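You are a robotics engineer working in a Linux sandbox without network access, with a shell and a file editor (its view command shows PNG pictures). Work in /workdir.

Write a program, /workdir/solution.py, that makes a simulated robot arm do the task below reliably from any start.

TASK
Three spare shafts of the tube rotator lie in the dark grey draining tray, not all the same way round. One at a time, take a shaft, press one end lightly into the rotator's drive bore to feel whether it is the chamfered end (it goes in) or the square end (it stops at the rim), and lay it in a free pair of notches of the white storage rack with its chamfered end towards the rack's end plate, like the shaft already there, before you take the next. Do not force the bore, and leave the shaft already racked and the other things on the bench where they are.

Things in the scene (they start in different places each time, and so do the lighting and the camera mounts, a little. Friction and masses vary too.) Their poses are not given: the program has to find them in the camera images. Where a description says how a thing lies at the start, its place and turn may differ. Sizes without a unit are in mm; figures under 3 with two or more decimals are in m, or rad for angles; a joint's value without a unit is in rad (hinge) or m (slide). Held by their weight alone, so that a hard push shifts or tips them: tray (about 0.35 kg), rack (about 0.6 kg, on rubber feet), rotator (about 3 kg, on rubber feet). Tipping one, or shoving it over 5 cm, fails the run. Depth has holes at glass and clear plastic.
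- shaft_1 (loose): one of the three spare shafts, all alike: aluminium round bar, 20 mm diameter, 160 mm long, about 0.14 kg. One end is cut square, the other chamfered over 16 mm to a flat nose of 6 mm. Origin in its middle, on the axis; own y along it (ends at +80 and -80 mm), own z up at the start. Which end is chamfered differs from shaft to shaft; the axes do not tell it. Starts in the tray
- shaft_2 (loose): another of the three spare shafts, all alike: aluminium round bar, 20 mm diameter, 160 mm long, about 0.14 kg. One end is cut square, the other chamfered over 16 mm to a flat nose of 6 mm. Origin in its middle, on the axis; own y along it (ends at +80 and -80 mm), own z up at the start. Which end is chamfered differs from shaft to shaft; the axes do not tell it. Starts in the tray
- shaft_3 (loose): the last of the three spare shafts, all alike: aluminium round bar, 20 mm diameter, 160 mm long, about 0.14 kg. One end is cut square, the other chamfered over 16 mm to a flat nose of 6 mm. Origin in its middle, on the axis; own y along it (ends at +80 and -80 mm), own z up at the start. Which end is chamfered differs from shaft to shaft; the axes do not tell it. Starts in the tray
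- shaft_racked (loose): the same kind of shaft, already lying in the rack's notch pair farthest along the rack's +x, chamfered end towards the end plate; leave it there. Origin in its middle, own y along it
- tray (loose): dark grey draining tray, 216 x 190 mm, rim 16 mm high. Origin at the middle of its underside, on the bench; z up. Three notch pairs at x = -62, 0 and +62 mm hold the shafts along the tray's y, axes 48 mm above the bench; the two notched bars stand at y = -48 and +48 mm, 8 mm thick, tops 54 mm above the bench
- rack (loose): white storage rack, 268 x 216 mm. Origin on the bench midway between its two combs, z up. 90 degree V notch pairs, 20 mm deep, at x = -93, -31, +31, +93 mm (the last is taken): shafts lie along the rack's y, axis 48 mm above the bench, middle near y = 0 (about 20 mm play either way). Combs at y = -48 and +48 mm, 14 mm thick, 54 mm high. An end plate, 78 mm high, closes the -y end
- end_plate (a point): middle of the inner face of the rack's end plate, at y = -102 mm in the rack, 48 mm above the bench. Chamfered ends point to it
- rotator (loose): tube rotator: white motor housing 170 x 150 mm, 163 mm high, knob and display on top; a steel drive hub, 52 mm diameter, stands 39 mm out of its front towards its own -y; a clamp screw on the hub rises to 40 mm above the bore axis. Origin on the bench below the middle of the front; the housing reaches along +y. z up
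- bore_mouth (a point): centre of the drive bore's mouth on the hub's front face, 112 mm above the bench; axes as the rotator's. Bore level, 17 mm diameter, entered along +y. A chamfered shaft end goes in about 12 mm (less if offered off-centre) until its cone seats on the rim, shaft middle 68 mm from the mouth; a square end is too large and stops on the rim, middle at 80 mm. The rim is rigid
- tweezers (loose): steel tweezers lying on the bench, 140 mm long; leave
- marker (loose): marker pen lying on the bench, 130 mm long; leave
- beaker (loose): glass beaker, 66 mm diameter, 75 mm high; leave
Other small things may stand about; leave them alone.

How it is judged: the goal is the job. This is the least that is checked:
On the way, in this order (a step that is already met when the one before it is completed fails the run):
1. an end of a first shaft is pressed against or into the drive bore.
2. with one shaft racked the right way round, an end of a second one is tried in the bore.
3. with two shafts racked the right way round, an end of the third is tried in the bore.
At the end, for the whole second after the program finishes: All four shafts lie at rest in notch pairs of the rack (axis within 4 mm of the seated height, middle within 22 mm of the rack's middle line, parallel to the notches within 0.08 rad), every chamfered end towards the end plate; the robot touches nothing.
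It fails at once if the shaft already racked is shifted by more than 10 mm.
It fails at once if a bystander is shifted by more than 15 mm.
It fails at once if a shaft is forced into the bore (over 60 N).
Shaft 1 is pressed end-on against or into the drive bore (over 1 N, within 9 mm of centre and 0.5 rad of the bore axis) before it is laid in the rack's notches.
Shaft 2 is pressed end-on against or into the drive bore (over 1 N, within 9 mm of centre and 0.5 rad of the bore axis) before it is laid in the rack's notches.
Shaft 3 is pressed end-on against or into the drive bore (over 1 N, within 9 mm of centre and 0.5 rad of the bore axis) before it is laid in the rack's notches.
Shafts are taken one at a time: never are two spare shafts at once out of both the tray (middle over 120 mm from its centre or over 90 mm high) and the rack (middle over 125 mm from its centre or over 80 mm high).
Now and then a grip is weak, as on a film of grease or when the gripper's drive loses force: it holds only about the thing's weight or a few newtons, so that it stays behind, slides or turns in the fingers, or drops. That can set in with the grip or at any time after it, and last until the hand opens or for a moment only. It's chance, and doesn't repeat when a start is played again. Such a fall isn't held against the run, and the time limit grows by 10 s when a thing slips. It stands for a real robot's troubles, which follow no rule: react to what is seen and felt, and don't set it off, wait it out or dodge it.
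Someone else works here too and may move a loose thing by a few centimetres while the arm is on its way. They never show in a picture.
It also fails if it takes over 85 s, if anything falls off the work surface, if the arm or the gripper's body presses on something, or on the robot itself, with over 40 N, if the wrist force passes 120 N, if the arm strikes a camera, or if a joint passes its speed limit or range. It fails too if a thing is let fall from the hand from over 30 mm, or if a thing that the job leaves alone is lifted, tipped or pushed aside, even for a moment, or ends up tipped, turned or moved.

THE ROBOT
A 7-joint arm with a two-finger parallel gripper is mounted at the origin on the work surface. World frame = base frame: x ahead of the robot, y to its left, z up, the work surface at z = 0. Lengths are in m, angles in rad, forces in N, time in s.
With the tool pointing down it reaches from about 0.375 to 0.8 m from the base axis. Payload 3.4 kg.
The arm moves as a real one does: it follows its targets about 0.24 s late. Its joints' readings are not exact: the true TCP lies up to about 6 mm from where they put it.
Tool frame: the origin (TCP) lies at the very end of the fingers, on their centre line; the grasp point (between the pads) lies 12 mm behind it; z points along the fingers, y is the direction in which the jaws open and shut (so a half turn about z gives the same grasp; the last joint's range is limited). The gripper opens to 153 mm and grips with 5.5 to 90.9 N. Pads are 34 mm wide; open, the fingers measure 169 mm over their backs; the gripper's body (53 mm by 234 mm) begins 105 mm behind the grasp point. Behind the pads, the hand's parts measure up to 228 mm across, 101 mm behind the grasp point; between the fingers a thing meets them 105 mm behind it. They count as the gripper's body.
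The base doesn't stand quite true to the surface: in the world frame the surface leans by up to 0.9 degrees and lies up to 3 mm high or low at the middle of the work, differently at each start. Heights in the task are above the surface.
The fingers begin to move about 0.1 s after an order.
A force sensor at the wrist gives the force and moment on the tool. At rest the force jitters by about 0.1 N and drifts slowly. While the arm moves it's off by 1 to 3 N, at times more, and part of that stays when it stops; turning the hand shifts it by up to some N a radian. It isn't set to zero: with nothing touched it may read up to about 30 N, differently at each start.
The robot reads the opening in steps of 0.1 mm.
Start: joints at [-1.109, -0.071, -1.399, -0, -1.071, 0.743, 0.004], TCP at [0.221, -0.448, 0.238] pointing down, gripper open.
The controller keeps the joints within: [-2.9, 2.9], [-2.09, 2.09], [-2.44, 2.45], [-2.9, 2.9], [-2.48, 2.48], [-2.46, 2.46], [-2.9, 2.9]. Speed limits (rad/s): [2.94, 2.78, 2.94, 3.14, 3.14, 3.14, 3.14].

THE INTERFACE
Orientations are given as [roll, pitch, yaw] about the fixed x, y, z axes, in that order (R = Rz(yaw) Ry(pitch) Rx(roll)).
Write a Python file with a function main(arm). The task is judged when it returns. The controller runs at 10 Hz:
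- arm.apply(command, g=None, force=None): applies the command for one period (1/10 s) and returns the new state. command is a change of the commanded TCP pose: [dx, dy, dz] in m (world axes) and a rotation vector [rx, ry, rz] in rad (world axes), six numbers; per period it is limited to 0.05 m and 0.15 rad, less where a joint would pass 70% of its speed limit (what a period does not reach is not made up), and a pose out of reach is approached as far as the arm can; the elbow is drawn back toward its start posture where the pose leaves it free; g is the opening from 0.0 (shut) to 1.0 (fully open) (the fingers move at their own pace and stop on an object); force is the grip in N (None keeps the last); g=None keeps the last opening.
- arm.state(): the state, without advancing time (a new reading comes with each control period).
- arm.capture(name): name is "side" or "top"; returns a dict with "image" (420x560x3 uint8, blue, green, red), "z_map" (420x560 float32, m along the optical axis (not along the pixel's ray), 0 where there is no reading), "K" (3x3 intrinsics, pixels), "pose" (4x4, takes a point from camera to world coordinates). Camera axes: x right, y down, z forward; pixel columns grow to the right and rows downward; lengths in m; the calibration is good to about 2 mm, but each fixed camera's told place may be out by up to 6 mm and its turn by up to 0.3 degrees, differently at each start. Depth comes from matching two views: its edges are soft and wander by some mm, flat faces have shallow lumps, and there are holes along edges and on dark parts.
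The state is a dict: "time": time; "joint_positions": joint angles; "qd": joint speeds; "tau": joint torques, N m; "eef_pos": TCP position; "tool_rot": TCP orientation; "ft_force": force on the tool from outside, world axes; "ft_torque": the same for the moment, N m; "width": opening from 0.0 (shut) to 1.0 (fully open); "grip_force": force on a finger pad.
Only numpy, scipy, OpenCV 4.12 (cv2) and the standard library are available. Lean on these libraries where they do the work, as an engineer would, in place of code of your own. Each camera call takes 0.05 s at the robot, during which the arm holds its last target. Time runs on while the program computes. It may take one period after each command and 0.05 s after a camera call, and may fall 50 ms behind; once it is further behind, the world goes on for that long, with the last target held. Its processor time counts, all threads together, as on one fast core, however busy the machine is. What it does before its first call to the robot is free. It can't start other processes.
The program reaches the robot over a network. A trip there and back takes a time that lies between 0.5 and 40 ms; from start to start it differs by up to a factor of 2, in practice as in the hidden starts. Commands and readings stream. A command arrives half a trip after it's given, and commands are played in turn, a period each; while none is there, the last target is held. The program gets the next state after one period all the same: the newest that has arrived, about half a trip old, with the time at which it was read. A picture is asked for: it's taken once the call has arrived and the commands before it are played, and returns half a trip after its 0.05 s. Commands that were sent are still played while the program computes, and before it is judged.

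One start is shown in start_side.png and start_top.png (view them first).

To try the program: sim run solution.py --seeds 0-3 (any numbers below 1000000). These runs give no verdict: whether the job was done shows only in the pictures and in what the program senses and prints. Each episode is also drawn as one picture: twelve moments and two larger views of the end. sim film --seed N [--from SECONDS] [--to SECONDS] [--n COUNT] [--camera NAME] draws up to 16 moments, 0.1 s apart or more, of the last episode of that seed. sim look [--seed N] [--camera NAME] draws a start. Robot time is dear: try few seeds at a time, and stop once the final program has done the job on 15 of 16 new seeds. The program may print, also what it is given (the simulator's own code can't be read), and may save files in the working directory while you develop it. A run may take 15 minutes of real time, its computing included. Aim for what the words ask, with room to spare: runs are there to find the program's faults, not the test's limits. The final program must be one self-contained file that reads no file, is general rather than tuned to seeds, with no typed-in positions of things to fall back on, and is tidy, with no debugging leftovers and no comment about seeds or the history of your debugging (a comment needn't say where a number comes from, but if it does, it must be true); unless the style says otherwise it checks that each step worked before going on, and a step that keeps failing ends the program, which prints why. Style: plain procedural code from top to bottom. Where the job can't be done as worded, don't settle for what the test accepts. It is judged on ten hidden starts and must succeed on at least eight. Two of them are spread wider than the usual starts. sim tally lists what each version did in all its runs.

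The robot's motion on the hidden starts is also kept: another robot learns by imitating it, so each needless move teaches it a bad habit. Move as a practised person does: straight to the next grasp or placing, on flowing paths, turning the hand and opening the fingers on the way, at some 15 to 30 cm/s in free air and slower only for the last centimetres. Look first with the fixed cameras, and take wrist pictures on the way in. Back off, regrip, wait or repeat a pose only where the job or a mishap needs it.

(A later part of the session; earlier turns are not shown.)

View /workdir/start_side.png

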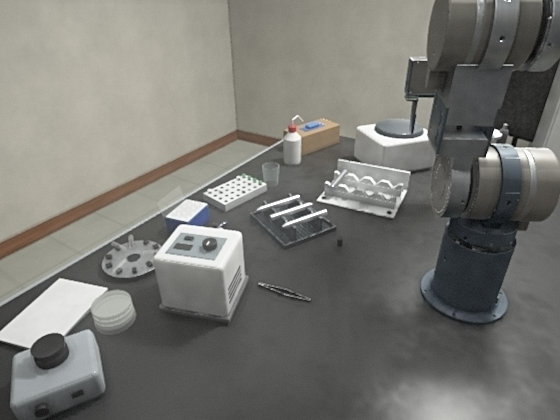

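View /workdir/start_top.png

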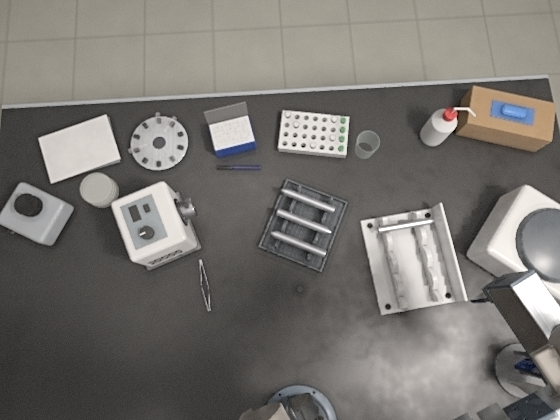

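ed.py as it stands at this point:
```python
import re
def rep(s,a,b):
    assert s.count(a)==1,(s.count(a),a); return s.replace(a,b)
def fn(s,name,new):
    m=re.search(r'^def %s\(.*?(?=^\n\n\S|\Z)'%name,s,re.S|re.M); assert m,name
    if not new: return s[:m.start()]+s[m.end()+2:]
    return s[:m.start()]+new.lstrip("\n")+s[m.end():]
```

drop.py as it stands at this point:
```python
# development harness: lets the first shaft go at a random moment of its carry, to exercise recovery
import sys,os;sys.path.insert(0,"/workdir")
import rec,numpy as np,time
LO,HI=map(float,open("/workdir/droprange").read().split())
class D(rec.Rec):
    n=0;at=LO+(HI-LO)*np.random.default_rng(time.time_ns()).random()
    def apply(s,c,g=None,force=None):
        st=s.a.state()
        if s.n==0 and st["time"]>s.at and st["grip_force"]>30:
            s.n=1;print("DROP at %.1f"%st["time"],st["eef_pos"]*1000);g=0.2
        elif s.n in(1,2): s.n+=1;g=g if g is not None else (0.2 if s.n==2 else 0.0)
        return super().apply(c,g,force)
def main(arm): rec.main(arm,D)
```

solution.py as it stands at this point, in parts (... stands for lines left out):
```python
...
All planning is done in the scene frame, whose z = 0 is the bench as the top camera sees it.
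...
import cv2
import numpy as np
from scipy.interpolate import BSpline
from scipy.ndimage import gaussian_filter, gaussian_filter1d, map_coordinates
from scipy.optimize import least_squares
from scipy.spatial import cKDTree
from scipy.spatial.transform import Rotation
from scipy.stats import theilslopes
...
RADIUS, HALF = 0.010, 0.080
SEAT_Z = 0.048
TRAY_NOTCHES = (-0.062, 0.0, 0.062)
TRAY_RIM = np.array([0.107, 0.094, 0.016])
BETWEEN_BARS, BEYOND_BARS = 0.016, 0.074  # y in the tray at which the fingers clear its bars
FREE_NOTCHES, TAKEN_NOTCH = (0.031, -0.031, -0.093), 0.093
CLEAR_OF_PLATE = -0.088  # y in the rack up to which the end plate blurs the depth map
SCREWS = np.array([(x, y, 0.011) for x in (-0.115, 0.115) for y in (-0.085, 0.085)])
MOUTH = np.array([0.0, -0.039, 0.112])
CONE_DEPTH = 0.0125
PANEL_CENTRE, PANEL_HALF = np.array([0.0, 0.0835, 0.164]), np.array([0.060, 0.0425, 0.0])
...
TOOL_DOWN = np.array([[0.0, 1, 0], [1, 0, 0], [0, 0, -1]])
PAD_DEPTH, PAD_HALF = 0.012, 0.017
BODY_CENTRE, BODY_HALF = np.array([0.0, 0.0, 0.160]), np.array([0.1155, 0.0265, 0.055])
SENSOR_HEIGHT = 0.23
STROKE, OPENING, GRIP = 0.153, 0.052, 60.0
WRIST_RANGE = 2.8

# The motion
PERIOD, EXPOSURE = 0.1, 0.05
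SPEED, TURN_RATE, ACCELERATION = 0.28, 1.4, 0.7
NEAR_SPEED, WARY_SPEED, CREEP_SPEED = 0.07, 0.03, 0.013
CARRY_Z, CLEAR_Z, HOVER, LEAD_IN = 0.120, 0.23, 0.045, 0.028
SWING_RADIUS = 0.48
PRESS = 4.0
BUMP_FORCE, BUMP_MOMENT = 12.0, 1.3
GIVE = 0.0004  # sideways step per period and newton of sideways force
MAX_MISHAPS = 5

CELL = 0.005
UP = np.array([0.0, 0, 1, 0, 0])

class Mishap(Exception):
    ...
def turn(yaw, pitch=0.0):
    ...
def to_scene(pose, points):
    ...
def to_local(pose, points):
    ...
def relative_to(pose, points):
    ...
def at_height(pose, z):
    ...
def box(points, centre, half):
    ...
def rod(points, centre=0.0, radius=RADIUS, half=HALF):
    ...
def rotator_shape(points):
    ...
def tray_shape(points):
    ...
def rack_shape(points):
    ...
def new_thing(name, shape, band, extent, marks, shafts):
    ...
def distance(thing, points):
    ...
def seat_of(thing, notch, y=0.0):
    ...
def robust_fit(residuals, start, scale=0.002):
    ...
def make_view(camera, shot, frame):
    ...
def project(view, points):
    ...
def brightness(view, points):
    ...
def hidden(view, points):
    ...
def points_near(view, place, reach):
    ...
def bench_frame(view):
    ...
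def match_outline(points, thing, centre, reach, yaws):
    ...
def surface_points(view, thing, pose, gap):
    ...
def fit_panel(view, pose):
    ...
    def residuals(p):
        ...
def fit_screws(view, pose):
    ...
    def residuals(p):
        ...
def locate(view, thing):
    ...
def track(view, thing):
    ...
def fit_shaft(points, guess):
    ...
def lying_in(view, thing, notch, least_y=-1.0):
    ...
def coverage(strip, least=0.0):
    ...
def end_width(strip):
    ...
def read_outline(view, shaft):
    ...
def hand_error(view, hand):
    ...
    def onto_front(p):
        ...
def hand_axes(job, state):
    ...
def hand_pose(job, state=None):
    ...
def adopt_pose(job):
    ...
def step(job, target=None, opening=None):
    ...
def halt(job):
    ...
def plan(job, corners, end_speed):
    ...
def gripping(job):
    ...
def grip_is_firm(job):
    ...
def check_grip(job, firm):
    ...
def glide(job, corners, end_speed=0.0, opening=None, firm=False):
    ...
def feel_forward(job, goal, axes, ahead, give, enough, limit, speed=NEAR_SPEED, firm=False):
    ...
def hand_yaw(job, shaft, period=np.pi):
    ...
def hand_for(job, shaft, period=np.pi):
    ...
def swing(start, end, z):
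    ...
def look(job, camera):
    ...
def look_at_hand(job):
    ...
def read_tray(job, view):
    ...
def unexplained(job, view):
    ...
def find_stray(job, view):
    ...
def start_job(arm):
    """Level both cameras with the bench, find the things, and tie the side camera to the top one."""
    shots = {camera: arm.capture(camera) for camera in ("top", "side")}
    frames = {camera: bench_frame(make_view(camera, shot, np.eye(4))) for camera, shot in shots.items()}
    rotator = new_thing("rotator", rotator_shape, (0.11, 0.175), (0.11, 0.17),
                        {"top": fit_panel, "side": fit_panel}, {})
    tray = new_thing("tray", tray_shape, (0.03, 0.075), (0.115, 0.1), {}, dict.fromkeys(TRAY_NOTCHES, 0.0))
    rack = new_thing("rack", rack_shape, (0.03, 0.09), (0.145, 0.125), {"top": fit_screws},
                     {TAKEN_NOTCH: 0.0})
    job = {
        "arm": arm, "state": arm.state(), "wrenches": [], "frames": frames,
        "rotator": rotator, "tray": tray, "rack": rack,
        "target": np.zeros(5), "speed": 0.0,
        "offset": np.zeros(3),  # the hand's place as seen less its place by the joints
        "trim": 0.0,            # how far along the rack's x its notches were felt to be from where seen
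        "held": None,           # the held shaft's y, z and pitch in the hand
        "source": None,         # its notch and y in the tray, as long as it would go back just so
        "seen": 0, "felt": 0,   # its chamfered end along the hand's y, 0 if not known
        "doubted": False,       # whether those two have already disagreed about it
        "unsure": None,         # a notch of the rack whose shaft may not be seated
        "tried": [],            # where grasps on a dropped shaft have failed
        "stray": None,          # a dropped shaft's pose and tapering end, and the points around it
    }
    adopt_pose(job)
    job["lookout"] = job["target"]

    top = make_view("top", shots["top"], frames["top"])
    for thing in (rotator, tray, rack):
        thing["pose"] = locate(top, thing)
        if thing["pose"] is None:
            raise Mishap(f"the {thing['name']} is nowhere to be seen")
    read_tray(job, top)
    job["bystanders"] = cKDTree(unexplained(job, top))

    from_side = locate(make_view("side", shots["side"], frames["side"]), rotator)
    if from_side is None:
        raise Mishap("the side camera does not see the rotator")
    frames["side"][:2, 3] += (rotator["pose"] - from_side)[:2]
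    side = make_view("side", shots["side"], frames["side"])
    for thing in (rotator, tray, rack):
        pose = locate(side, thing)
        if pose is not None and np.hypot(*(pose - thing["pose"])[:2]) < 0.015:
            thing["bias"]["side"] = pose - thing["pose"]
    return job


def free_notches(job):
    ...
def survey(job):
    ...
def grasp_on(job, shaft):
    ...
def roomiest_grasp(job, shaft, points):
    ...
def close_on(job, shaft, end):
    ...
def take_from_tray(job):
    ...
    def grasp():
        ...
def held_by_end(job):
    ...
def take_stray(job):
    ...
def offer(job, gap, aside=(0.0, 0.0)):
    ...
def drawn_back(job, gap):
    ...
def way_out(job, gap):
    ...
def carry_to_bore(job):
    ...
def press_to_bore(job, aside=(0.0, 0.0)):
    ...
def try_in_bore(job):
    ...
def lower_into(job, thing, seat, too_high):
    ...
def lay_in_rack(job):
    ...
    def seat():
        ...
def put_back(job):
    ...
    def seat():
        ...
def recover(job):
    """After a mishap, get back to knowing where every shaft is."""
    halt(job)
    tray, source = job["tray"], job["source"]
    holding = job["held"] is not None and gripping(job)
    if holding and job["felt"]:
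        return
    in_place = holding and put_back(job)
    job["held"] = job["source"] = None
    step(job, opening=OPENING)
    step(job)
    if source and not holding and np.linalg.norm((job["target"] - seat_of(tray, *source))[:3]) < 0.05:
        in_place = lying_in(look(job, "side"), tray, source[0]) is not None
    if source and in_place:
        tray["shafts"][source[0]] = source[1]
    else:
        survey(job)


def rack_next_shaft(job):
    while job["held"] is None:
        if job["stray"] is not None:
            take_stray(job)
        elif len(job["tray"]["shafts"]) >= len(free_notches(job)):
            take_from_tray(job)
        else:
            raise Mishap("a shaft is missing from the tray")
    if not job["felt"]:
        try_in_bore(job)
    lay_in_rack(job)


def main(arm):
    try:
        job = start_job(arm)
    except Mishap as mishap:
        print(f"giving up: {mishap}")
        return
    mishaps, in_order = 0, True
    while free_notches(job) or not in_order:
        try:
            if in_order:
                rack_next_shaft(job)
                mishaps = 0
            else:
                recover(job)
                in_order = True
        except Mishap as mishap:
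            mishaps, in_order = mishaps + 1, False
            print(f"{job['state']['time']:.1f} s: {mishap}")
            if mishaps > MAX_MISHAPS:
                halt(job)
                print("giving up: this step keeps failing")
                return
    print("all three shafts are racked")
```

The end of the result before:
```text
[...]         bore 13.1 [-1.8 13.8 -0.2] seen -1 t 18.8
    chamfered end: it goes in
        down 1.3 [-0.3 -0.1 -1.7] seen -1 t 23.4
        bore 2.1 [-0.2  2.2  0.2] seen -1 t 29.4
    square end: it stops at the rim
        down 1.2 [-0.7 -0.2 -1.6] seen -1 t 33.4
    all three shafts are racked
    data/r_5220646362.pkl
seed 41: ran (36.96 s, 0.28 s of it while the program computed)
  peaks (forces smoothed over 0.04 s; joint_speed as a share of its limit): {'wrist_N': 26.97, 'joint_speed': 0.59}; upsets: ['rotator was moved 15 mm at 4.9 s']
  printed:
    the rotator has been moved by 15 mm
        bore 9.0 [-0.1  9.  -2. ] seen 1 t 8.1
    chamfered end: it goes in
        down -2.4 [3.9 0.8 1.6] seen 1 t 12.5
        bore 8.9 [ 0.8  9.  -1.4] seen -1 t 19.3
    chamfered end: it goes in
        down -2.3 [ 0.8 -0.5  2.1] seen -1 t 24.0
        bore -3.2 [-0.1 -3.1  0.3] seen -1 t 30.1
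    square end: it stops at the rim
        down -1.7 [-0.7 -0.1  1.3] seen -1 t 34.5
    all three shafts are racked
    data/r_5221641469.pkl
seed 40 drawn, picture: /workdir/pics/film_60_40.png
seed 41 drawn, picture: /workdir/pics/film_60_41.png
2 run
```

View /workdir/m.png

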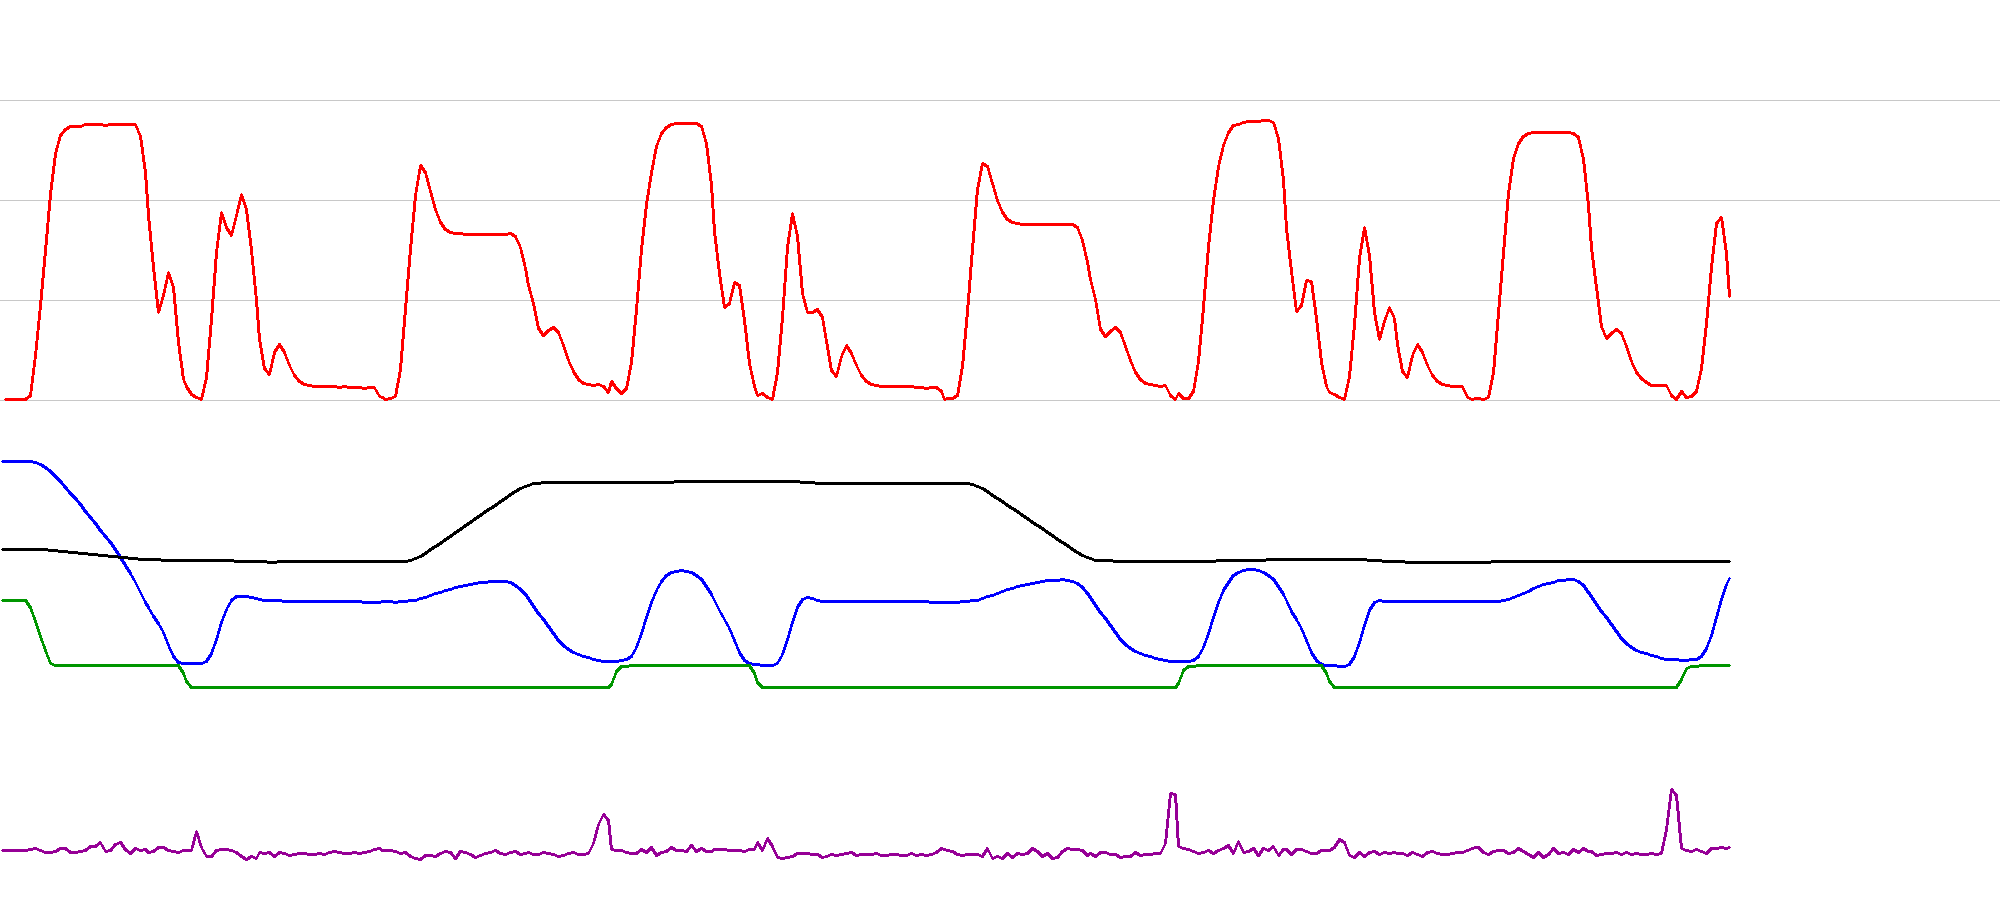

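```bash
cd /workdir; python3 - <<'E'
from ed import *
s=open('solution.py').read()
s=fn(s,"rack_next_shaft",'''
def rack_next_shaft(job):
    if job["stray"] is not None:
        take_stray(job)
    if job["held"] is None:
        if len(job["tray"]["shafts"]) < len(free_notches(job)):
            raise Mishap("a shaft is missing from the tray")
        take_from_tray(job)
    if not job["felt"]:
        try_in_bore(job)
    lay_in_rack(job)
''')
s=rep(s,"*source))[:3]) < 0.05","*source))[:3]) < 0.04")
s=rep(s,'''"held": None,           #''','''"tapers": {},           # tray notch -> the end at which its shaft is seen to taper
        "held": None,           #''')
s=rep(s,'"frames": frames,\n','"frames": frames,\n') 
s=rep(s,'''        "target": np.zeros(5), "speed": 0.0,
''','''        "target": np.zeros(5), "axes": np.eye(3), "speed": 0.0,  # as last commanded
''')
s=rep(s,"PRESS = 4.0\n","PRESS = 4.0  # N, the resistance that counts as being stopped\n")
open('solution.py','w').write(s)
E
sed -n '1,55p;395,1000p' solution.py; awk 'length>110' solution.py; wc -l solution.py; echo 3.7 4.2 > droprange; sim run drop.py --seeds 42-43
```

```text
"""Try three shafts in the rotator's bore and rack each with its chamfer towards the end plate.

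All planning is done in the scene frame, whose z = 0 is the bench as the top camera sees it.
The top camera finds the things while the arm is elsewhere. The side camera, which still sees
them with the arm over them, checks each just before it is approached and measures where the
hand really is. Which end is chamfered is felt in the bore; the shaft's outline in the top
picture serves as a check on what is felt.

The pose of the tray, rack or rotator is (x, y, yaw). That of a shaft or of the hand's grasp
point is (x, y, z, yaw, pitch), with own y along the shaft and own x along the jaws' travel.
"""
import cv2
import numpy as np
from scipy.interpolate import BSpline
from scipy.ndimage import gaussian_filter, gaussian_filter1d, map_coordinates
from scipy.optimize import least_squares
from scipy.spatial import cKDTree
from scipy.spatial.transform import Rotation
from scipy.stats import theilslopes

# The things
RADIUS, HALF = 0.010, 0.080
SEAT_Z = 0.048
TRAY_NOTCHES = (-0.062, 0.0, 0.062)
TRAY_RIM = np.array([0.107, 0.094, 0.016])
BETWEEN_BARS, BEYOND_BARS = 0.016, 0.074  # y in the tray at which the fingers clear its bars
FREE_NOTCHES, TAKEN_NOTCH = (0.031, -0.031, -0.093), 0.093
CLEAR_OF_PLATE = -0.088  # y in the rack up to which the end plate blurs the depth map
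SCREWS = np.array([(x, y, 0.011) for x in (-0.115, 0.115) for y in (-0.085, 0.085)])
MOUTH = np.array([0.0, -0.039, 0.112])
CONE_DEPTH = 0.0125
PANEL_CENTRE, PANEL_HALF = np.array([0.0, 0.0835, 0.164]), np.array([0.060, 0.0425, 0.0])

# The hand; heights are above the grasp point
TOOL_DOWN = np.array([[0.0, 1, 0], [1, 0, 0], [0, 0, -1]])
PAD_DEPTH, PAD_HALF = 0.012, 0.017
BODY_CENTRE, BODY_HALF = np.array([0.0, 0.0, 0.160]), np.array([0.1155, 0.0265, 0.055])
SENSOR_HEIGHT = 0.23
STROKE, OPENING, GRIP = 0.153, 0.052, 60.0
WRIST_RANGE = 2.8

# The motion
PERIOD, EXPOSURE = 0.1, 0.05
SPEED, TURN_RATE, ACCELERATION = 0.28, 1.4, 0.7
NEAR_SPEED, WARY_SPEED, CREEP_SPEED = 0.07, 0.03, 0.013
CARRY_Z, CLEAR_Z, HOVER, LEAD_IN = 0.120, 0.23, 0.045, 0.028
SWING_RADIUS = 0.48
PRESS = 4.0  # N, the resistance that counts as being stopped
BUMP_FORCE, BUMP_MOMENT = 12.0, 1.3
GIVE = 0.0004  # sideways step per period and newton of sideways force
MAX_MISHAPS = 5

CELL = 0.005
UP = np.array([0.0, 0, 1, 0, 0])

    on_top = behind & (np.abs(np.abs(x) - 0.065) < 0.025) & (z > BODY_CENTRE[2] + 0.03)
    on_end = behind & (x > 0.09) & (np.abs(z - BODY_CENTRE[2]) < 0.03)
    dz = np.median(z[on_top]) - BODY_CENTRE[2] - BODY_HALF[2] if on_top.sum() > 20 else 0.0

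    # The end face may be seen edge-on, so the middle of the outline counts for x as well.
    def onto_front(p):
        return camera[0] + (p[:, 0] - camera[0]) * (front - camera[1]) / (p[:, 1] - camera[1])

    local = local[(np.abs(local[:, 2] - BODY_CENTRE[2]) < 0.036) & (local[:, 1] > front - 0.055)]
    across, row = onto_front(local), np.floor(local[:, 2] / 0.008)
    seen = np.median([across[row == r].min() + across[row == r].max() for r in np.unique(row)]) / 2
    corners = onto_front(np.array([(i, j) for i in (-1, 1) for j in (0, -2)]) * BODY_HALF[:2] + (0, front))
    dx = [seen - (corners.min() + corners.max()) / 2]
    if on_end.sum() > 40:
        dx.append(np.median(x[on_end]) - BODY_HALF[0])
    return axes @ (facing * (np.mean(dx), front - BODY_HALF[1], dz))


# ---------------------------------------------------------------- moving

def hand_axes(job, state):
    return job["frames"]["top"][:3, :3] @ Rotation.from_euler("xyz", state["tool_rot"]).as_matrix() @ TOOL_DOWN


def hand_pose(job, state=None):
    """The measured hand pose."""
    state = state or job["state"]
    frame, axes = job["frames"]["top"], hand_axes(job, state)
    point = frame[:3, :3] @ state["eef_pos"] + frame[:3, 3] + job["offset"] + PAD_DEPTH * axes[:, 2]
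    yaw = np.arctan2(axes[1, 0], axes[0, 0])
    yaw += 2 * np.pi * np.round((job["target"][3] - yaw) / (2 * np.pi))
    return np.r_[point, yaw, np.arcsin(axes[2, 1])]


def adopt_pose(job):
    """With the arm at rest, take its measured pose for the controller's target."""
    job["target"], job["axes"] = hand_pose(job), hand_axes(job, job["state"])


def step(job, target=None, opening=None):
    """One control period towards a hand pose; the opening is in m."""
    old = job["target"]
    new = old if target is None else target
    old_axes, new_axes = job["axes"], turn(*new[3:])
    shift = new[:3] - old[:3] - PAD_DEPTH * (new_axes - old_axes)[:, 2]
    spin = Rotation.from_matrix(new_axes @ old_axes.T).as_rotvec()
    to_world = job["frames"]["top"][:3, :3].T
    job["state"] = job["arm"].apply(np.r_[to_world @ shift, to_world @ spin],
                                    None if opening is None else opening / STROKE, GRIP)
    job["target"], job["axes"], job["speed"] = new, new_axes, np.linalg.norm(shift) / PERIOD
    job["wrenches"] = job["wrenches"][-3:] + [np.array([job["state"]["ft_force"], job["state"]["ft_torque"]])]


def halt(job):
    """Draw the target back to where the lagging hand is."""
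    behind = (hand_pose(job) - job["target"])[:3]
    behind *= min(1, 0.025 / (np.linalg.norm(behind) + 1e-9))
    step(job, job["target"] + np.r_[behind, 0, 0])
    job["speed"] = 0.0


def plan(job, corners, end_speed):
    """Hand poses, a period apart, on a smooth curve that cuts the corners and ends at the last."""
    polygon = np.array([job["target"], *corners])
    degree = min(2, len(corners))
    knots = np.r_[[0] * degree, np.linspace(0, 1, len(polygon) - degree + 1), [1] * degree]
    path = BSpline(knots, polygon, degree)(np.linspace(0, 1, 120))
    moves = np.diff(path, axis=0)
    lengths = np.maximum(np.linalg.norm(moves[:, :3], axis=1),
                         np.linalg.norm(moves[:, 3:], axis=1) * SPEED / TURN_RATE) + 1e-7
    bends = np.linalg.norm(np.diff(moves[:, :3] / lengths[:, None], axis=0), axis=1) / lengths[1:]
    limits = np.minimum(SPEED, np.r_[job["speed"], np.sqrt(ACCELERATION / (bends + 1e-6)), end_speed])
    along = np.r_[0, np.cumsum(lengths)]
    speeds = np.sqrt((limits ** 2 + 2 * ACCELERATION * np.abs(along[:, None] - along)).min(axis=1))
    times = np.r_[0, np.cumsum(2 * lengths / (speeds[1:] + speeds[:-1]))]
    ticks = np.linspace(0, times[-1], int(np.ceil(times[-1] / PERIOD)) + 1)[1:]
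    return np.array([np.interp(ticks, times, column) for column in path.T]).T


def gripping(job):
    return abs(job["state"]["width"] * STROKE - 2 * RADIUS) < 0.004


def grip_is_firm(job):
    return gripping(job) and job["state"]["grip_force"] > GRIP / 2


def check_grip(job, firm):
    if job["held"] is not None and not gripping(job):
        raise Mishap("the shaft has left the fingers")
    if firm and not grip_is_firm(job):
        raise Mishap("the grip has gone weak")


def glide(job, corners, end_speed=0.0, opening=None, firm=False):
    """Move through free air, stopping at a bump or when the grip on a shaft fails.

    firm: a weakened grip counts as failed. A start from rest may still be shedding a contact force.
    """
    unloading = 5 if job["speed"] == 0 else 0
    for count, target in enumerate(plan(job, corners, end_speed)):
        step(job, target, opening)
        check_grip(job, firm)
        change = np.linalg.norm(job["wrenches"][-1] - job["wrenches"][0], axis=1)
        if count >= unloading and (change > (BUMP_FORCE, BUMP_MOMENT)).any():
            raise Mishap("the hand has met something")


def feel_forward(job, goal, axes, ahead, give, enough, limit, speed=NEAR_SPEED, firm=False):
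    """Slow down towards a pose and creep on until stopped.

    The hand gives way to sideways forces, so that a cone or a V centres itself, until it is
    resisted head-on or is `enough` past the goal. `ahead` (the direction) and `give` (which
    axes yield) are in `axes`. Returns how far past the goal it stopped, None if not by `limit`.
    """
    ahead = np.array(ahead)
    slack = goal - job["target"]
    slack[:3] -= axes @ ahead * (slack[:3] @ axes @ ahead)
    zero = np.mean(job["wrenches"][-2:], axis=0)
    stop = None
    for _ in range(60):
        # The level forces are taken from the moments, which are far steadier.
        force, moment = (job["wrenches"][-1] - zero) @ axes
        force[:2] = np.array([-moment[1], moment[0] - HALF * force[2]]) / SENSOR_HEIGHT
        resistance, sideways = -force @ ahead, np.linalg.norm(force * give)
        depth, aim = ((pose - goal)[:3] @ axes @ ahead for pose in (hand_pose(job), job["target"]))
        if depth < -0.012:
            stopped = resistance > 1.5 * PRESS
            zero = (zero + job["wrenches"][-1]) / 2
            sideways = 0.0
        else:
            head_on = depth > enough or sideways < 0.35 * resistance
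            stopped = resistance > (PRESS if head_on else 4 * PRESS)
        if stopped:
            stop = depth
        if stopped or depth > limit:
            break
        advance = np.clip(-aim / 0.35, CREEP_SPEED, speed) * PERIOD
        if resistance > PRESS:
            advance = min(advance, depth + 0.0025 - aim)
        yielding = GIVE * force * give * max(0, 1 - 1 / (sideways + 1e-9))
        slack /= 2
        step(job, job["target"] + slack + np.r_[axes @ (advance * ahead + yielding), 0, 0])
        if firm:
            check_grip(job, firm)
        elif job["held"] is not None and not gripping(job):
            break
    halt(job)
    return stop


def hand_yaw(job, shaft, period=np.pi):
    """Of the yaws a period apart, the nearest to the present one that the wrist can reach there."""
    options = shaft[3] + period * np.arange(-3, 4)
    excess = np.abs(np.arctan2(shaft[1], shaft[0]) + np.pi / 2 - options) - WRIST_RANGE
    return options[np.argmin(100 * np.maximum(excess, 0) + np.abs(options - job["target"][3]))]


def hand_for(job, shaft, period=np.pi):
    """The hand pose that brings the held shaft to a level pose."""
    along, up, pitch = job["held"]
    yaw = hand_yaw(job, shaft, period)
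    return np.r_[shaft[:3] - turn(yaw, -pitch) @ (0, along, up), yaw, -pitch]


def swing(start, end, z):
    """A corner between two poses that keeps the path out from the base and what stands near it."""
    middle = (start + end) / 2
    middle[:2] *= max(1, SWING_RADIUS / np.hypot(*middle[:2]))
    return at_height(middle, z)


# ---------------------------------------------------------------- keeping track

def look(job, camera):
    shot = job["arm"].capture(camera)
    job["state"] = job["arm"].state()
    return make_view(camera, shot, job["frames"][camera])


def look_at_hand(job):
    """A side view and the hand's pose in it; corrects the joints' reading by what is seen."""
    before = job["state"]
    view = look(job, "side")
    share = 1 - EXPOSURE / max(job["state"]["time"] - before["time"], EXPOSURE)
    hand = hand_pose(job, before) * (1 - share) + hand_pose(job) * share
    error = np.r_[hand_error(view, hand) * (0.5 if job["offset"].any() else 1.0), 0, 0]
    job["offset"] = job["offset"] + error[:3]
    job["target"] = job["target"] + error
    return view, hand + error


def read_tray(job, view):
    """Find the tray and the shafts seated in it in a top view."""
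    tray = job["tray"]
    track(view, tray)
    readings = {}
    for notch in TRAY_NOTCHES:
        y = lying_in(view, tray, notch)
        if y is not None:
            readings[notch] = read_outline(view, seat_of(tray, notch, y))
    if readings:
        tray["pose"][2] = np.mean([shaft[3] for shaft, _ in readings.values()])
    tray["shafts"] = {x: to_local(tray["pose"], shaft[:3])[1] for x, (shaft, _) in readings.items()}
    job["tapers"] = {x: end for x, (_, end) in readings.items()}


def unexplained(job, view):
    """The raised points of a top view that belong to neither tray, rack, rotator nor seated shafts."""
    points = view["points"]
    points = points[(points[:, 2] > 0.011) & (points[:, 2] < 0.2)]
    for name, gap in (("rotator", 0.015), ("tray", 0.006), ("rack", 0.007)):
        local = to_local(job[name]["pose"], points)
        floor = (np.abs(local[:, :2]) < job[name]["extent"]).all(axis=1) & (local[:, 2] < 0.018)
        points = points[(distance(job[name], local) > gap) & ~(floor & (name != "rotator"))]
    return points


def find_stray(job, view):
    """The pose and tapering end of a shaft that lies where nothing lay at the start."""
    points = unexplained(job, view)
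    points = points[job["bystanders"].query(points, distance_upper_bound=0.008)[0] > 0.008]
    points = points[points[:, 2] < 0.12]
    outline = new_thing("shaft", lambda p: rod(p * (1, 1, 0), radius=0.006), (0.0, 0.2), (0.025, 0.09), {}, {})
    for _ in range(3):
        rough = match_outline(points, outline, np.array([0.5, 0.0]), (0.35, 0.55), np.arange(0, np.pi, 0.08))
        local = to_local(rough, points)
        inside = (np.abs(local[:, :2]) < (0.012, HALF)).all(axis=1)
        if inside.sum() < 130:
            break
        slope, top = theilslopes(local[inside, 2], local[inside, 1], method="joint")[:2]
        shaft = fit_shaft(points, np.r_[rough[:2], top - 0.007, rough[2], np.arctan(slope)])
        if shaft is not None:
            if shaft[2] < RADIUS + 0.003 and abs(shaft[4]) < 0.06:
                shaft[[2, 4]] = RADIUS, 0.0
            on_white = (np.abs(to_local(job["rack"]["pose"], shaft[:3])[:2]) < job["rack"]["extent"]).all()
            return (shaft, 0) if on_white else read_outline(view, shaft)
        points = points[~inside]
    raise Mishap("a shaft is nowhere to be seen")


def start_job(arm):
    """Level both cameras with the bench, find the things, and tie the side camera to the top one."""
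    shots = {camera: arm.capture(camera) for camera in ("top", "side")}
    frames = {camera: bench_frame(make_view(camera, shot, np.eye(4))) for camera, shot in shots.items()}
    rotator = new_thing("rotator", rotator_shape, (0.11, 0.175), (0.11, 0.17),
                        {"top": fit_panel, "side": fit_panel}, {})
    tray = new_thing("tray", tray_shape, (0.03, 0.075), (0.115, 0.1), {}, dict.fromkeys(TRAY_NOTCHES, 0.0))
    rack = new_thing("rack", rack_shape, (0.03, 0.09), (0.145, 0.125), {"top": fit_screws},
                     {TAKEN_NOTCH: 0.0})
    job = {
        "arm": arm, "state": arm.state(), "wrenches": [], "frames": frames,
        "rotator": rotator, "tray": tray, "rack": rack,
        "target": np.zeros(5), "axes": np.eye(3), "speed": 0.0,  # as last commanded
        "offset": np.zeros(3),  # the hand's place as seen less its place by the joints
        "trim": 0.0,            # how far along the rack's x its notches were felt to be from where seen
        "tapers": {},           # tray notch -> the end at which its shaft is seen to taper
        "held": None,           # the held shaft's y, z and pitch in the hand
        "source": None,         # its notch and y in the tray, as long as it would go back just so
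        "seen": 0, "felt": 0,   # its chamfered end along the hand's y, 0 if not known
< truncated lines 316-318 >
...      "tried": [],            # where grasps on a dropped shaft have failed
        "stray": None,          # a dropped shaft's pose and tapering end, and the points around it
    }
    adopt_pose(job)
    job["lookout"] = job["target"]

    top = make_view("top", shots["top"], frames["top"])
    for thing in (rotator, tray, rack):
        thing["pose"] = locate(top, thing)
        if thing["pose"] is None:
            raise Mishap(f"the {thing['name']} is nowhere to be seen")
    read_tray(job, top)
    job["bystanders"] = cKDTree(unexplained(job, top))

    from_side = locate(make_view("side", shots["side"], frames["side"]), rotator)
    if from_side is None:
        raise Mishap("the side camera does not see the rotator")
    frames["side"][:2, 3] += (rotator["pose"] - from_side)[:2]
    side = make_view("side", shots["side"], frames["side"])
    for thing in (rotator, tray, rack):
        pose = locate(side, thing)
        if pose is not None and np.hypot(*(pose - thing["pose"])[:2]) < 0.015:
            thing["bias"]["side"] = pose - thing["pose"]
    return job


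def free_notches(job):
    return [x for x in FREE_NOTCHES if x not in job["rack"]["shafts"]]


def survey(job):
    """Move out of the top camera's way and take stock of where every shaft is."""
    start, lookout = job["target"], job["lookout"]
    glide(job, [at_height(start, CLEAR_Z), swing(start, lookout, CLEAR_Z), lookout])
    for _ in range(4):
        step(job)
    if np.linalg.norm((hand_pose(job) - lookout)[:3]) > 0.006:
        step(job)
        step(job)
        adopt_pose(job)
    view, rack = look(job, "top"), job["rack"]
    track(view, job["rotator"])
    track(view, rack)
    read_tray(job, view)
    if job["unsure"] is not None:
        y = lying_in(view, rack, job["unsure"], CLEAR_OF_PLATE)
        if y is None or y > 0.020:
            del rack["shafts"][job["unsure"]]
    job["unsure"] = job["stray"] = None
    if len(job["tray"]["shafts"]) < len(free_notches(job)):
        job["stray"] = (*find_stray(job, view), view["points"])


# ---------------------------------------------------------------- the steps

def grasp_on(job, shaft):
    yaw = hand_yaw(job, shaft)
    return np.r_[shaft[:3], yaw, shaft[4] * np.cos(yaw - shaft[3])]


def roomiest_grasp(job, shaft, points):
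    """The grasp and opening on a stray shaft that leave the fingers and the body the most room."""
    # The tray's rim is too thin to show well in the depth map.
    run = np.linspace(-1, 1, 200)
    rim = np.vstack([np.c_[x, y, np.ones(len(run))] for side in (-1, 1)
                     for x, y in ((run, np.full(len(run), side)), (np.full(len(run), side), run))])
    points = points[(np.abs(points[:, :2] - shaft[:2]) < 0.2).all(axis=1)]
    points = points[(rod(relative_to(shaft, points)) > 0.005) & (points[:, 2] > shaft[2] - 0.001)]
    points = np.vstack([points, to_scene(job["tray"]["pose"], rim * TRAY_RIM)])
    middle = grasp_on(job, shaft)
    options = []
    for along in (0, -0.01, 0.01, -0.02, 0.02, -0.053, 0.053, -0.063, 0.063):
        grasp = middle + np.r_[turn(*middle[3:]) @ (0, along, 0.005), 0, 0]
        local = relative_to(grasp, points)
        cost = np.sum(box(local, BODY_CENTRE, BODY_HALF) < 0.008) + 300 * abs(along)
        cost += 30 * sum(np.linalg.norm(grasp[:3] - tried) < 0.012 for tried in job["tried"])
        for opening in (OPENING, 0.042, 0.034):
            swept = box(local, (0, 0, 0.06 - PAD_DEPTH), (opening / 2 + 0.011, PAD_HALF + 0.003, 0.06))
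            options.append((cost + np.sum(swept < 0) + 300 * (OPENING - opening), grasp, opening))
    return min(options, key=lambda option: option[0])[1:]


def close_on(job, shaft, end):
    """Grip the shaft that lies between the fingers, and note how it sits in the hand."""
    step(job)
    step(job, opening=0.0)
    step(job)
    view, hand = look_at_hand(job)
    step(job)
    track(view, job["rotator"])
    if not gripping(job):
        step(job)
    if not gripping(job):
        raise Mishap("the fingers did not close on the shaft")
    sense = round(np.cos(hand[3] - shaft[3]))
    job["held"] = np.r_[relative_to(hand, shaft[:3])[1:], sense * shaft[4] - hand[4]]
    job["seen"], job["felt"], job["speed"] = sense * end, 0, 0.0


def take_from_tray(job):
    tray, start = job["tray"], job["target"]
    notch = min(tray["shafts"])
    y = tray["shafts"][notch]

    def grasp():
        return grasp_on(job, seat_of(tray, notch, np.clip(y, -BETWEEN_BARS, BETWEEN_BARS)))

    if np.hypot(*(grasp() - start)[:2]) > 0.008:
        corners = [at_height(start, CARRY_Z + 0.02)] if start[2] < CARRY_Z else []
        glide(job, corners + [at_height(grasp(), CARRY_Z + 0.02), grasp() + HOVER * UP], NEAR_SPEED, OPENING)
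        if track(look_at_hand(job)[0], tray):
            glide(job, [grasp() + HOVER * UP])
        glide(job, [grasp() + 0.7 * HOVER * UP, grasp()])
    else:
        glide(job, [grasp()])
    close_on(job, seat_of(tray, notch, y), job["tapers"][notch])
    job["source"] = notch, tray["shafts"].pop(notch)


def held_by_end(job):
    return abs(job["held"][0]) > 0.03


def take_stray(job):
    (shaft, end, points), job["stray"] = job["stray"], None
    grasp, opening = roomiest_grasp(job, shaft, points)
    job["tried"].append(grasp[:3])
    glide(job, [swing(job["target"], grasp, CLEAR_Z), at_height(grasp, CLEAR_Z), grasp + 1.3 * HOVER * UP],
          WARY_SPEED, opening)
    look_at_hand(job)
    stop = feel_forward(job, grasp, np.eye(3), (0, 0, -1), (0, 0, 0), -1.0, -0.001, WARY_SPEED)
    if stop is not None and stop < -0.005:
        raise Mishap("the fingers do not get down to the shaft")
    close_on(job, shaft, end)
    job["tried"] = []
    if held_by_end(job):
        print("the shaft could only be had by its end: laying it in the tray for a fresh grip")
        recover(job)


def offer(job, gap, aside=(0.0, 0.0)):
    """The hand pose that holds the shaft on the bore's axis with its end a gap from the mouth."""
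    pose = job["rotator"]["pose"]
    return hand_for(job, np.r_[to_scene(pose, MOUTH + (aside[0], -HALF - gap, aside[1])), pose[2], 0])


def drawn_back(job, gap):
    """The hand's pose, drawn straight back until the shaft is at least a gap before the mouth."""
    pose = job["rotator"]["pose"]
    overlap = max(0, to_local(pose, job["target"][:3])[1] + HALF + gap - MOUTH[1])
    return job["target"] - np.r_[overlap * turn(pose[2])[:, 1], 0, 0]


def way_out(job, gap):
    """Corners that bring the held shaft to carrying height, at least a gap before the mouth."""
    start, back = job["target"], drawn_back(job, gap)
    if start[2] > MOUTH[2] - 0.02:
        return [back]
    corners = [start + 0.035 * UP, back + 0.04 * UP] if np.any(back != start) else []
    return corners + [at_height(back, CARRY_Z)]


def carry_to_bore(job):
    glide(job, way_out(job, LEAD_IN) + [offer(job, LEAD_IN + 0.03), offer(job, LEAD_IN)], firm=True)
    step(job)
    if track(look_at_hand(job)[0], job["rotator"]):
        glide(job, [drawn_back(job, LEAD_IN), offer(job, LEAD_IN)], firm=True)


def press_to_bore(job, aside=(0.0, 0.0)):
    """Press the shaft's end lightly to the bore; returns how deep it went."""
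    rotator = job["rotator"]
    job["source"] = None
    for _ in range(3):
        depth = feel_forward(job, offer(job, 0.0, aside), turn(rotator["pose"][2]), (0, 1, 0), (1, 0, 1),
                             0.75 * CONE_DEPTH, CONE_DEPTH + 0.007, firm=True)
        if track(look(job, "side"), rotator):
            glide(job, [drawn_back(job, LEAD_IN), offer(job, LEAD_IN)], firm=True)
        elif depth is None or depth < -0.009:
            raise Mishap("the shaft did not stop where the rim or the cone's seat should be")
        else:
            return depth
    raise Mishap("the rotator does not stay in its place")


def try_in_bore(job):
    """Feel which end is chamfered. An end that stops though it may taper is offered again, aside."""
    carry_to_bore(job)
    front = round(np.cos(job["target"][3] - job["rotator"]["pose"][2]))
    # Only a depth close to half-way between rim and seat is decided by the outline.
    threshold = CONE_DEPTH / 2 - 0.0015 * front * job["seen"]
    went_in = press_to_bore(job) > threshold
    for aside in ((0.005, 0), (0, -0.005), (-0.005, 0), (0, 0.005)):
        if went_in or job["seen"] == -front:
            break
        glide(job, [drawn_back(job, 0.012), offer(job, 0.012, aside)], firm=True)
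        step(job)
        step(job)
        went_in = press_to_bore(job, aside) > threshold
    felt = front if went_in else -front
    if felt == -job["seen"] and not job["doubted"]:
        job["doubted"] = True
        raise Mishap("what is felt disagrees with what was seen")
    print("chamfered end: it goes in" if went_in else "square end: it stops at the rim")
    job["felt"] = felt
    track(look(job, "top"), job["rack"])


def lower_into(job, thing, seat, too_high):
    """Bring the held shaft over a notch pair, lower it until it is borne, and open the fingers.

    seat() gives the hand's pose there. Returns whether the shaft was felt to seat.
    """
    start, over = job["target"], at_height(seat(), CARRY_Z + 0.01)
    if np.hypot(*(over - start)[:2]) > 0.008:
        corners = way_out(job, 0.05)
        if np.hypot(*(over - corners[-1])[:2]) > 0.15:
            corners.append(swing(corners[-1], over, over[2]))
        glide(job, corners + [over, seat() + HOVER * UP], NEAR_SPEED)
        if track(look(job, "side"), thing):
            glide(job, [seat() + HOVER * UP])
    goal = seat()
    depth = feel_forward(job, goal, turn(goal[3]), (0, 0, -1), (1, 0, 0), -0.0025, 0.005)
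    if depth is not None and depth < -too_high:
        glide(job, [at_height(job["target"], CARRY_Z)])
        track(look(job, "side"), thing)
        raise Mishap(f"the shaft does not go down into the {thing['name']}")
    job["held"] = None
    step(job, opening=OPENING)
    return depth is not None and depth > -0.006


def lay_in_rack(job):
    rack, notch = job["rack"], free_notches(job)[0]

    def seat():
        shaft = seat_of(rack, notch + job["trim"])
        shaft[3] += np.pi * (job["felt"] > 0)
        return hand_for(job, shaft, 2 * np.pi)

    seated = lower_into(job, rack, seat, 0.015)
    rack["shafts"][notch], job["doubted"] = 0.0, False
    if seated:
        job["trim"] = to_local(rack["pose"], hand_pose(job)[:3])[0] - notch
    if free_notches(job):
        read_tray(job, look(job, "top"))
        step(job)
    else:
        step(job)
        step(job)
        glide(job, [at_height(job["target"], CARRY_Z + 0.02)])
        seated = seated and lying_in(look(job, "side"), rack, notch, CLEAR_OF_PLATE) is not None
    if not seated:
        job["unsure"] = notch
        raise Mishap("the shaft may not be seated in the rack")


def put_back(job):
    """Lay the held shaft in the tray to grip it afresh; returns whether it is known to be seated."""
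    tray = job["tray"]
    notch, y = job["source"] or (min(set(TRAY_NOTCHES) - set(tray["shafts"])), 0.0)

    def seat():
        hand = hand_for(job, seat_of(tray, notch, y))
        if held_by_end(job):
            hand_y = to_local(tray["pose"], hand[:3])[1]
            hand[:3] += turn(tray["pose"][2])[:, 1] * (np.sign(hand_y) * BEYOND_BARS - hand_y)
        return hand

    still_there = np.linalg.norm((hand_pose(job) - seat())[:3]) < 0.003
    return still_there or lower_into(job, tray, seat, 0.025)


def recover(job):
    """After a mishap, get back to knowing where every shaft is."""
    halt(job)
    tray, source = job["tray"], job["source"]
    holding = job["held"] is not None and gripping(job)
    if holding and job["felt"]:
        return
    in_place = holding and put_back(job)
    job["held"] = job["source"] = None
    step(job, opening=OPENING)
    step(job)
    if source and not holding and np.linalg.norm((job["target"] - seat_of(tray, *source))[:3]) < 0.04:
        in_place = lying_in(look(job, "side"), tray, source[0]) is not None
    if source and in_place:
        tray["shafts"][source[0]] = source[1]
    else:
        survey(job)


def rack_next_shaft(job):
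    if job["stray"] is not None:
        take_stray(job)
    if job["held"] is None:
        if len(job["tray"]["shafts"]) < len(free_notches(job)):
            raise Mishap("a shaft is missing from the tray")
        take_from_tray(job)
    if not job["felt"]:
        try_in_bore(job)
    lay_in_rack(job)


def main(arm):
    try:
        job = start_job(arm)
    except Mishap as mishap:
        print(f"giving up: {mishap}")
        return
    mishaps, in_order = 0, True
    while free_notches(job) or not in_order:
        try:
            if in_order:
                rack_next_shaft(job)
                mishaps = 0
            else:
                recover(job)
                in_order = True
        except Mishap as mishap:
            mishaps, in_order = mishaps + 1, False
            print(f"{job['state']['time']:.1f} s: {mishap}")
            if mishaps > MAX_MISHAPS:
                halt(job)
                print("giving up: this step keeps failing")
                return
    print("all three shafts are racked")
    return job["frames"]["top"][:3, :3] @ Rotation.from_euler("xyz", state["tool_rot"]).as_matrix() @ TOOL_DOWN
    outline = new_thing("shaft", lambda p: rod(p * (1, 1, 0), radius=0.006), (0.0, 0.2), (0.025, 0.09), {}, {})
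983 solution.py
seed 42: ran (36.73 s, 0.29 s of it while the program computed)
  peaks (forces smoothed over 0.04 s; joint_speed as a share of its limit): {'wrist_N': 26.57, 'joint_speed': 0.55}
  printed:
    DROP at 3.8 [518.5 -60.6  35. ]
    4.0 s: the shaft has left the fingers
        bore 9.8 [ 0.1  9.9 -0.3] seen 1 t 8.7
    chamfered end: it goes in
        down 0.7 [ 1.1  0.5 -1.5] seen 1 t 13.4
        bore -2.7 [ 0.  -2.7  0.6] seen 1 t 18.9
    square end: it stops at the rim
        down 1.3 [-0.2  0.6 -1.4] seen 1 t 22.9
        bore 8.7 [0.1 9.1 0.6] seen -1 t 29.8
    chamfered end: it goes in
        down 0.2 [-0.4 -0.5 -0.3] seen -1 t 34.3
    all three shafts are racked
    data/r_5279412120.pkl
seed 43: ran (37.17 s, 0.29 s of it while the program computed)
  peaks (forces smoothed over 0.04 s; joint_speed as a share of its limit): {'wrist_N': 12.12, 'joint_speed': 0.57}
  printed:
    DROP at 3.8 [439.4 -33.6  37.1]
    4.0 s: the shaft has left the fingers
        bore 0.9 [-0.1  1.   0.1] seen -1 t 8.1
    square end: it stops at the rim
        down -1.9 [-1.3  0.1  1.4] seen -1 t 12.0
        bore 11.7 [ 0.5 12.8 -0.7] seen 1 t 18.8
    chamfered end: it goes in
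        down -1.9 [1.3 0.  1.3] seen 1 t 23.1
        bore 14.1 [ 0.2 14.4 -0.2] seen -1 t 30.2
    chamfered end: it goes in
        down -1.9 [-1.3  0.   1.4] seen -1 t 34.7
    all three shafts are racked
    data/r_5282820439.pkl
seed 42 drawn, picture: /workdir/pics/film_62_42.png
seed 43 drawn, picture: /workdir/pics/film_62_43.png
2 run
```

```bash
cd /workdir; python3 - <<'E'
from ed import *
s=open('solution.py').read()
s=rep(s,'''    return job["frames"]["top"][:3, :3] @ Rotation.from_euler("xyz", state["tool_rot"]).as_matrix() @ TOOL_DOWN
''','''    tool = Rotation.from_euler("xyz", state["tool_rot"]).as_matrix()
    return job["frames"]["top"][:3, :3] @ tool @ TOOL_DOWN
''')
s=rep(s,'''radius=0.006), (0.0, 0.2), (0.025, 0.09), {}, {})''','''radius=0.006),
                        band=(0.0, 0.2), extent=(0.025, 0.09), marks={}, shafts={})''')
s=rep(s,'''            stopped = resistance > 1.5 * PRESS
''','''            # Still moving fast: the sensor's zero wanders, and only a firm stop is believed.
            stopped = resistance > 1.5 * PRESS
''')
s=rep(s,'''    if np.linalg.norm((hand_pose(job) - lookout)[:3]) > 0.006:
''','''    if np.linalg.norm((hand_pose(job) - lookout)[:3]) > 0.006:  # part of some command was not played
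''')
s=rep(s,'''    stop = feel_forward(job, grasp, np.eye(3), (0, 0, -1), (0, 0, 0), -1.0, -0.001, WARY_SPEED)''','''    stop = feel_forward(job, grasp, np.eye(3), ahead=(0, 0, -1), give=(0, 0, 0),
                        enough=-np.inf, limit=-0.001, speed=WARY_SPEED)''')
s=rep(s,'''turn(rotator["pose"][2]), (0, 1, 0), (1, 0, 1),
                             0.75 * CONE_DEPTH, CONE_DEPTH + 0.007, firm=True)''','''turn(rotator["pose"][2]), ahead=(0, 1, 0),
                             give=(1, 0, 1), enough=0.75 * CONE_DEPTH, limit=CONE_DEPTH + 0.007, firm=True)''')
s=rep(s,"(0, 0, -1), (1, 0, 0), -0.0025, 0.005)","ahead=(0, 0, -1), give=(1, 0, 0),\n                         enough=-0.0025, limit=0.005)")
s=rep(s,"    # Only a depth close to half-way between rim and seat is decided by the outline.\n","    # The outline decides only a depth that is close to half-way between rim and seat.\n")
open('solution.py','w').write(s)
E
cat > endg.py <<'E'
import sys;sys.path.insert(0,"/workdir")
import drop,solution as S,numpy as np
def rg(job,shaft,points):
    m=S.grasp_on(job,shaft);a=-.053*np.sign(S.turn(*m[3:])[1,1]);return m+np.r_[S.turn(*m[3:])@(0,a,.005),0,0],S.OPENING
S.roomiest_grasp=rg
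main=drop.main
E
echo 6.0 6.4 > droprange; sim run endg.py --seeds 30-31
```

```text
seed 30: ran (58.88 s, 0.53 s of it while the program computed)
  peaks (forces smoothed over 0.04 s; joint_speed as a share of its limit): {'wrist_N': 19.25, 'joint_speed': 0.57}
  printed:
    DROP at 6.2 [511.4 174.8  96.9]
    6.4 s: the shaft has left the fingers
        down None [ 0.2 -0.4 -1.3] seen 1 t 16.2
    the shaft could only be had by its end: laying it in the tray for a fresh grip
        down -5.1 [ 0.4 -0.4  4.1] seen 1 t 19.8
    26.4 s: the grip has gone weak
        bore 8.6 [0.1 8.7 4. ] seen 1 t 30.9
    chamfered end: it goes in
        down -2.5 [5.6 1.  2.2] seen 1 t 35.7
        bore -4.3 [-0.1 -4.2  0.6] seen 1 t 41.3
    square end: it stops at the rim
        down 0.6 [-0.3  0.5 -0.8] seen 1 t 45.2
        bore 8.9 [-0.4  9.  -0. ] seen -1 t 51.9
    chamfered end: it goes in
        down -0.8 [-1.2 -0.1 -0.2] seen -1 t 56.4
    all three shafts are racked
    data/r_5364976084.pkl
seed 31: ran (71.68 s, 0.68 s of it while the program computed)
  peaks (forces smoothed over 0.04 s; joint_speed as a share of its limit): {'wrist_N': 30.02, 'joint_speed': 0.56}; upsets: ['rotator was moved 18 mm at 5.0 s']
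  printed:
    the rotator has been moved by 19 mm
    DROP at 6.4 [671.8 218.9 102.1]
    6.6 s: the shaft has left the fingers
        down -8.2 [ 0.8 -0.3  6.8] seen 1 t 16.8
    16.8 s: the fingers do not get down to the shaft
        down None [ 0.2 -0.4 -0.5] seen 1 t 27.8
    the shaft could only be had by its end: laying it in the tray for a fresh grip
        down -0.9 [-0.2 -0.3  0.5] seen 1 t 31.9
        bore 13.9 [-0.  14.4 -0.6] seen 1 t 42.8
    chamfered end: it goes in
        down -1.9 [2.9 0.4 1.3] seen 1 t 47.0
        bore 14.9 [-0.3 15.1 -0.4] seen -1 t 54.1
    chamfered end: it goes in
        down -2.2 [-0.7 -0.1  1.7] seen -1 t 58.9
        bore 1.1 [-0.1  1.3  0.8] seen -1 t 65.0
    square end: it stops at the rim
        down -2.7 [-0.1 -0.4  2.6] seen -1 t 69.2
    all three shafts are racked
    data/r_5361536290.pkl
seed 30 drawn, picture: /workdir/pics/film_64_30.png
seed 31 drawn, picture: /workdir/pics/film_64_31.png
2 run
```

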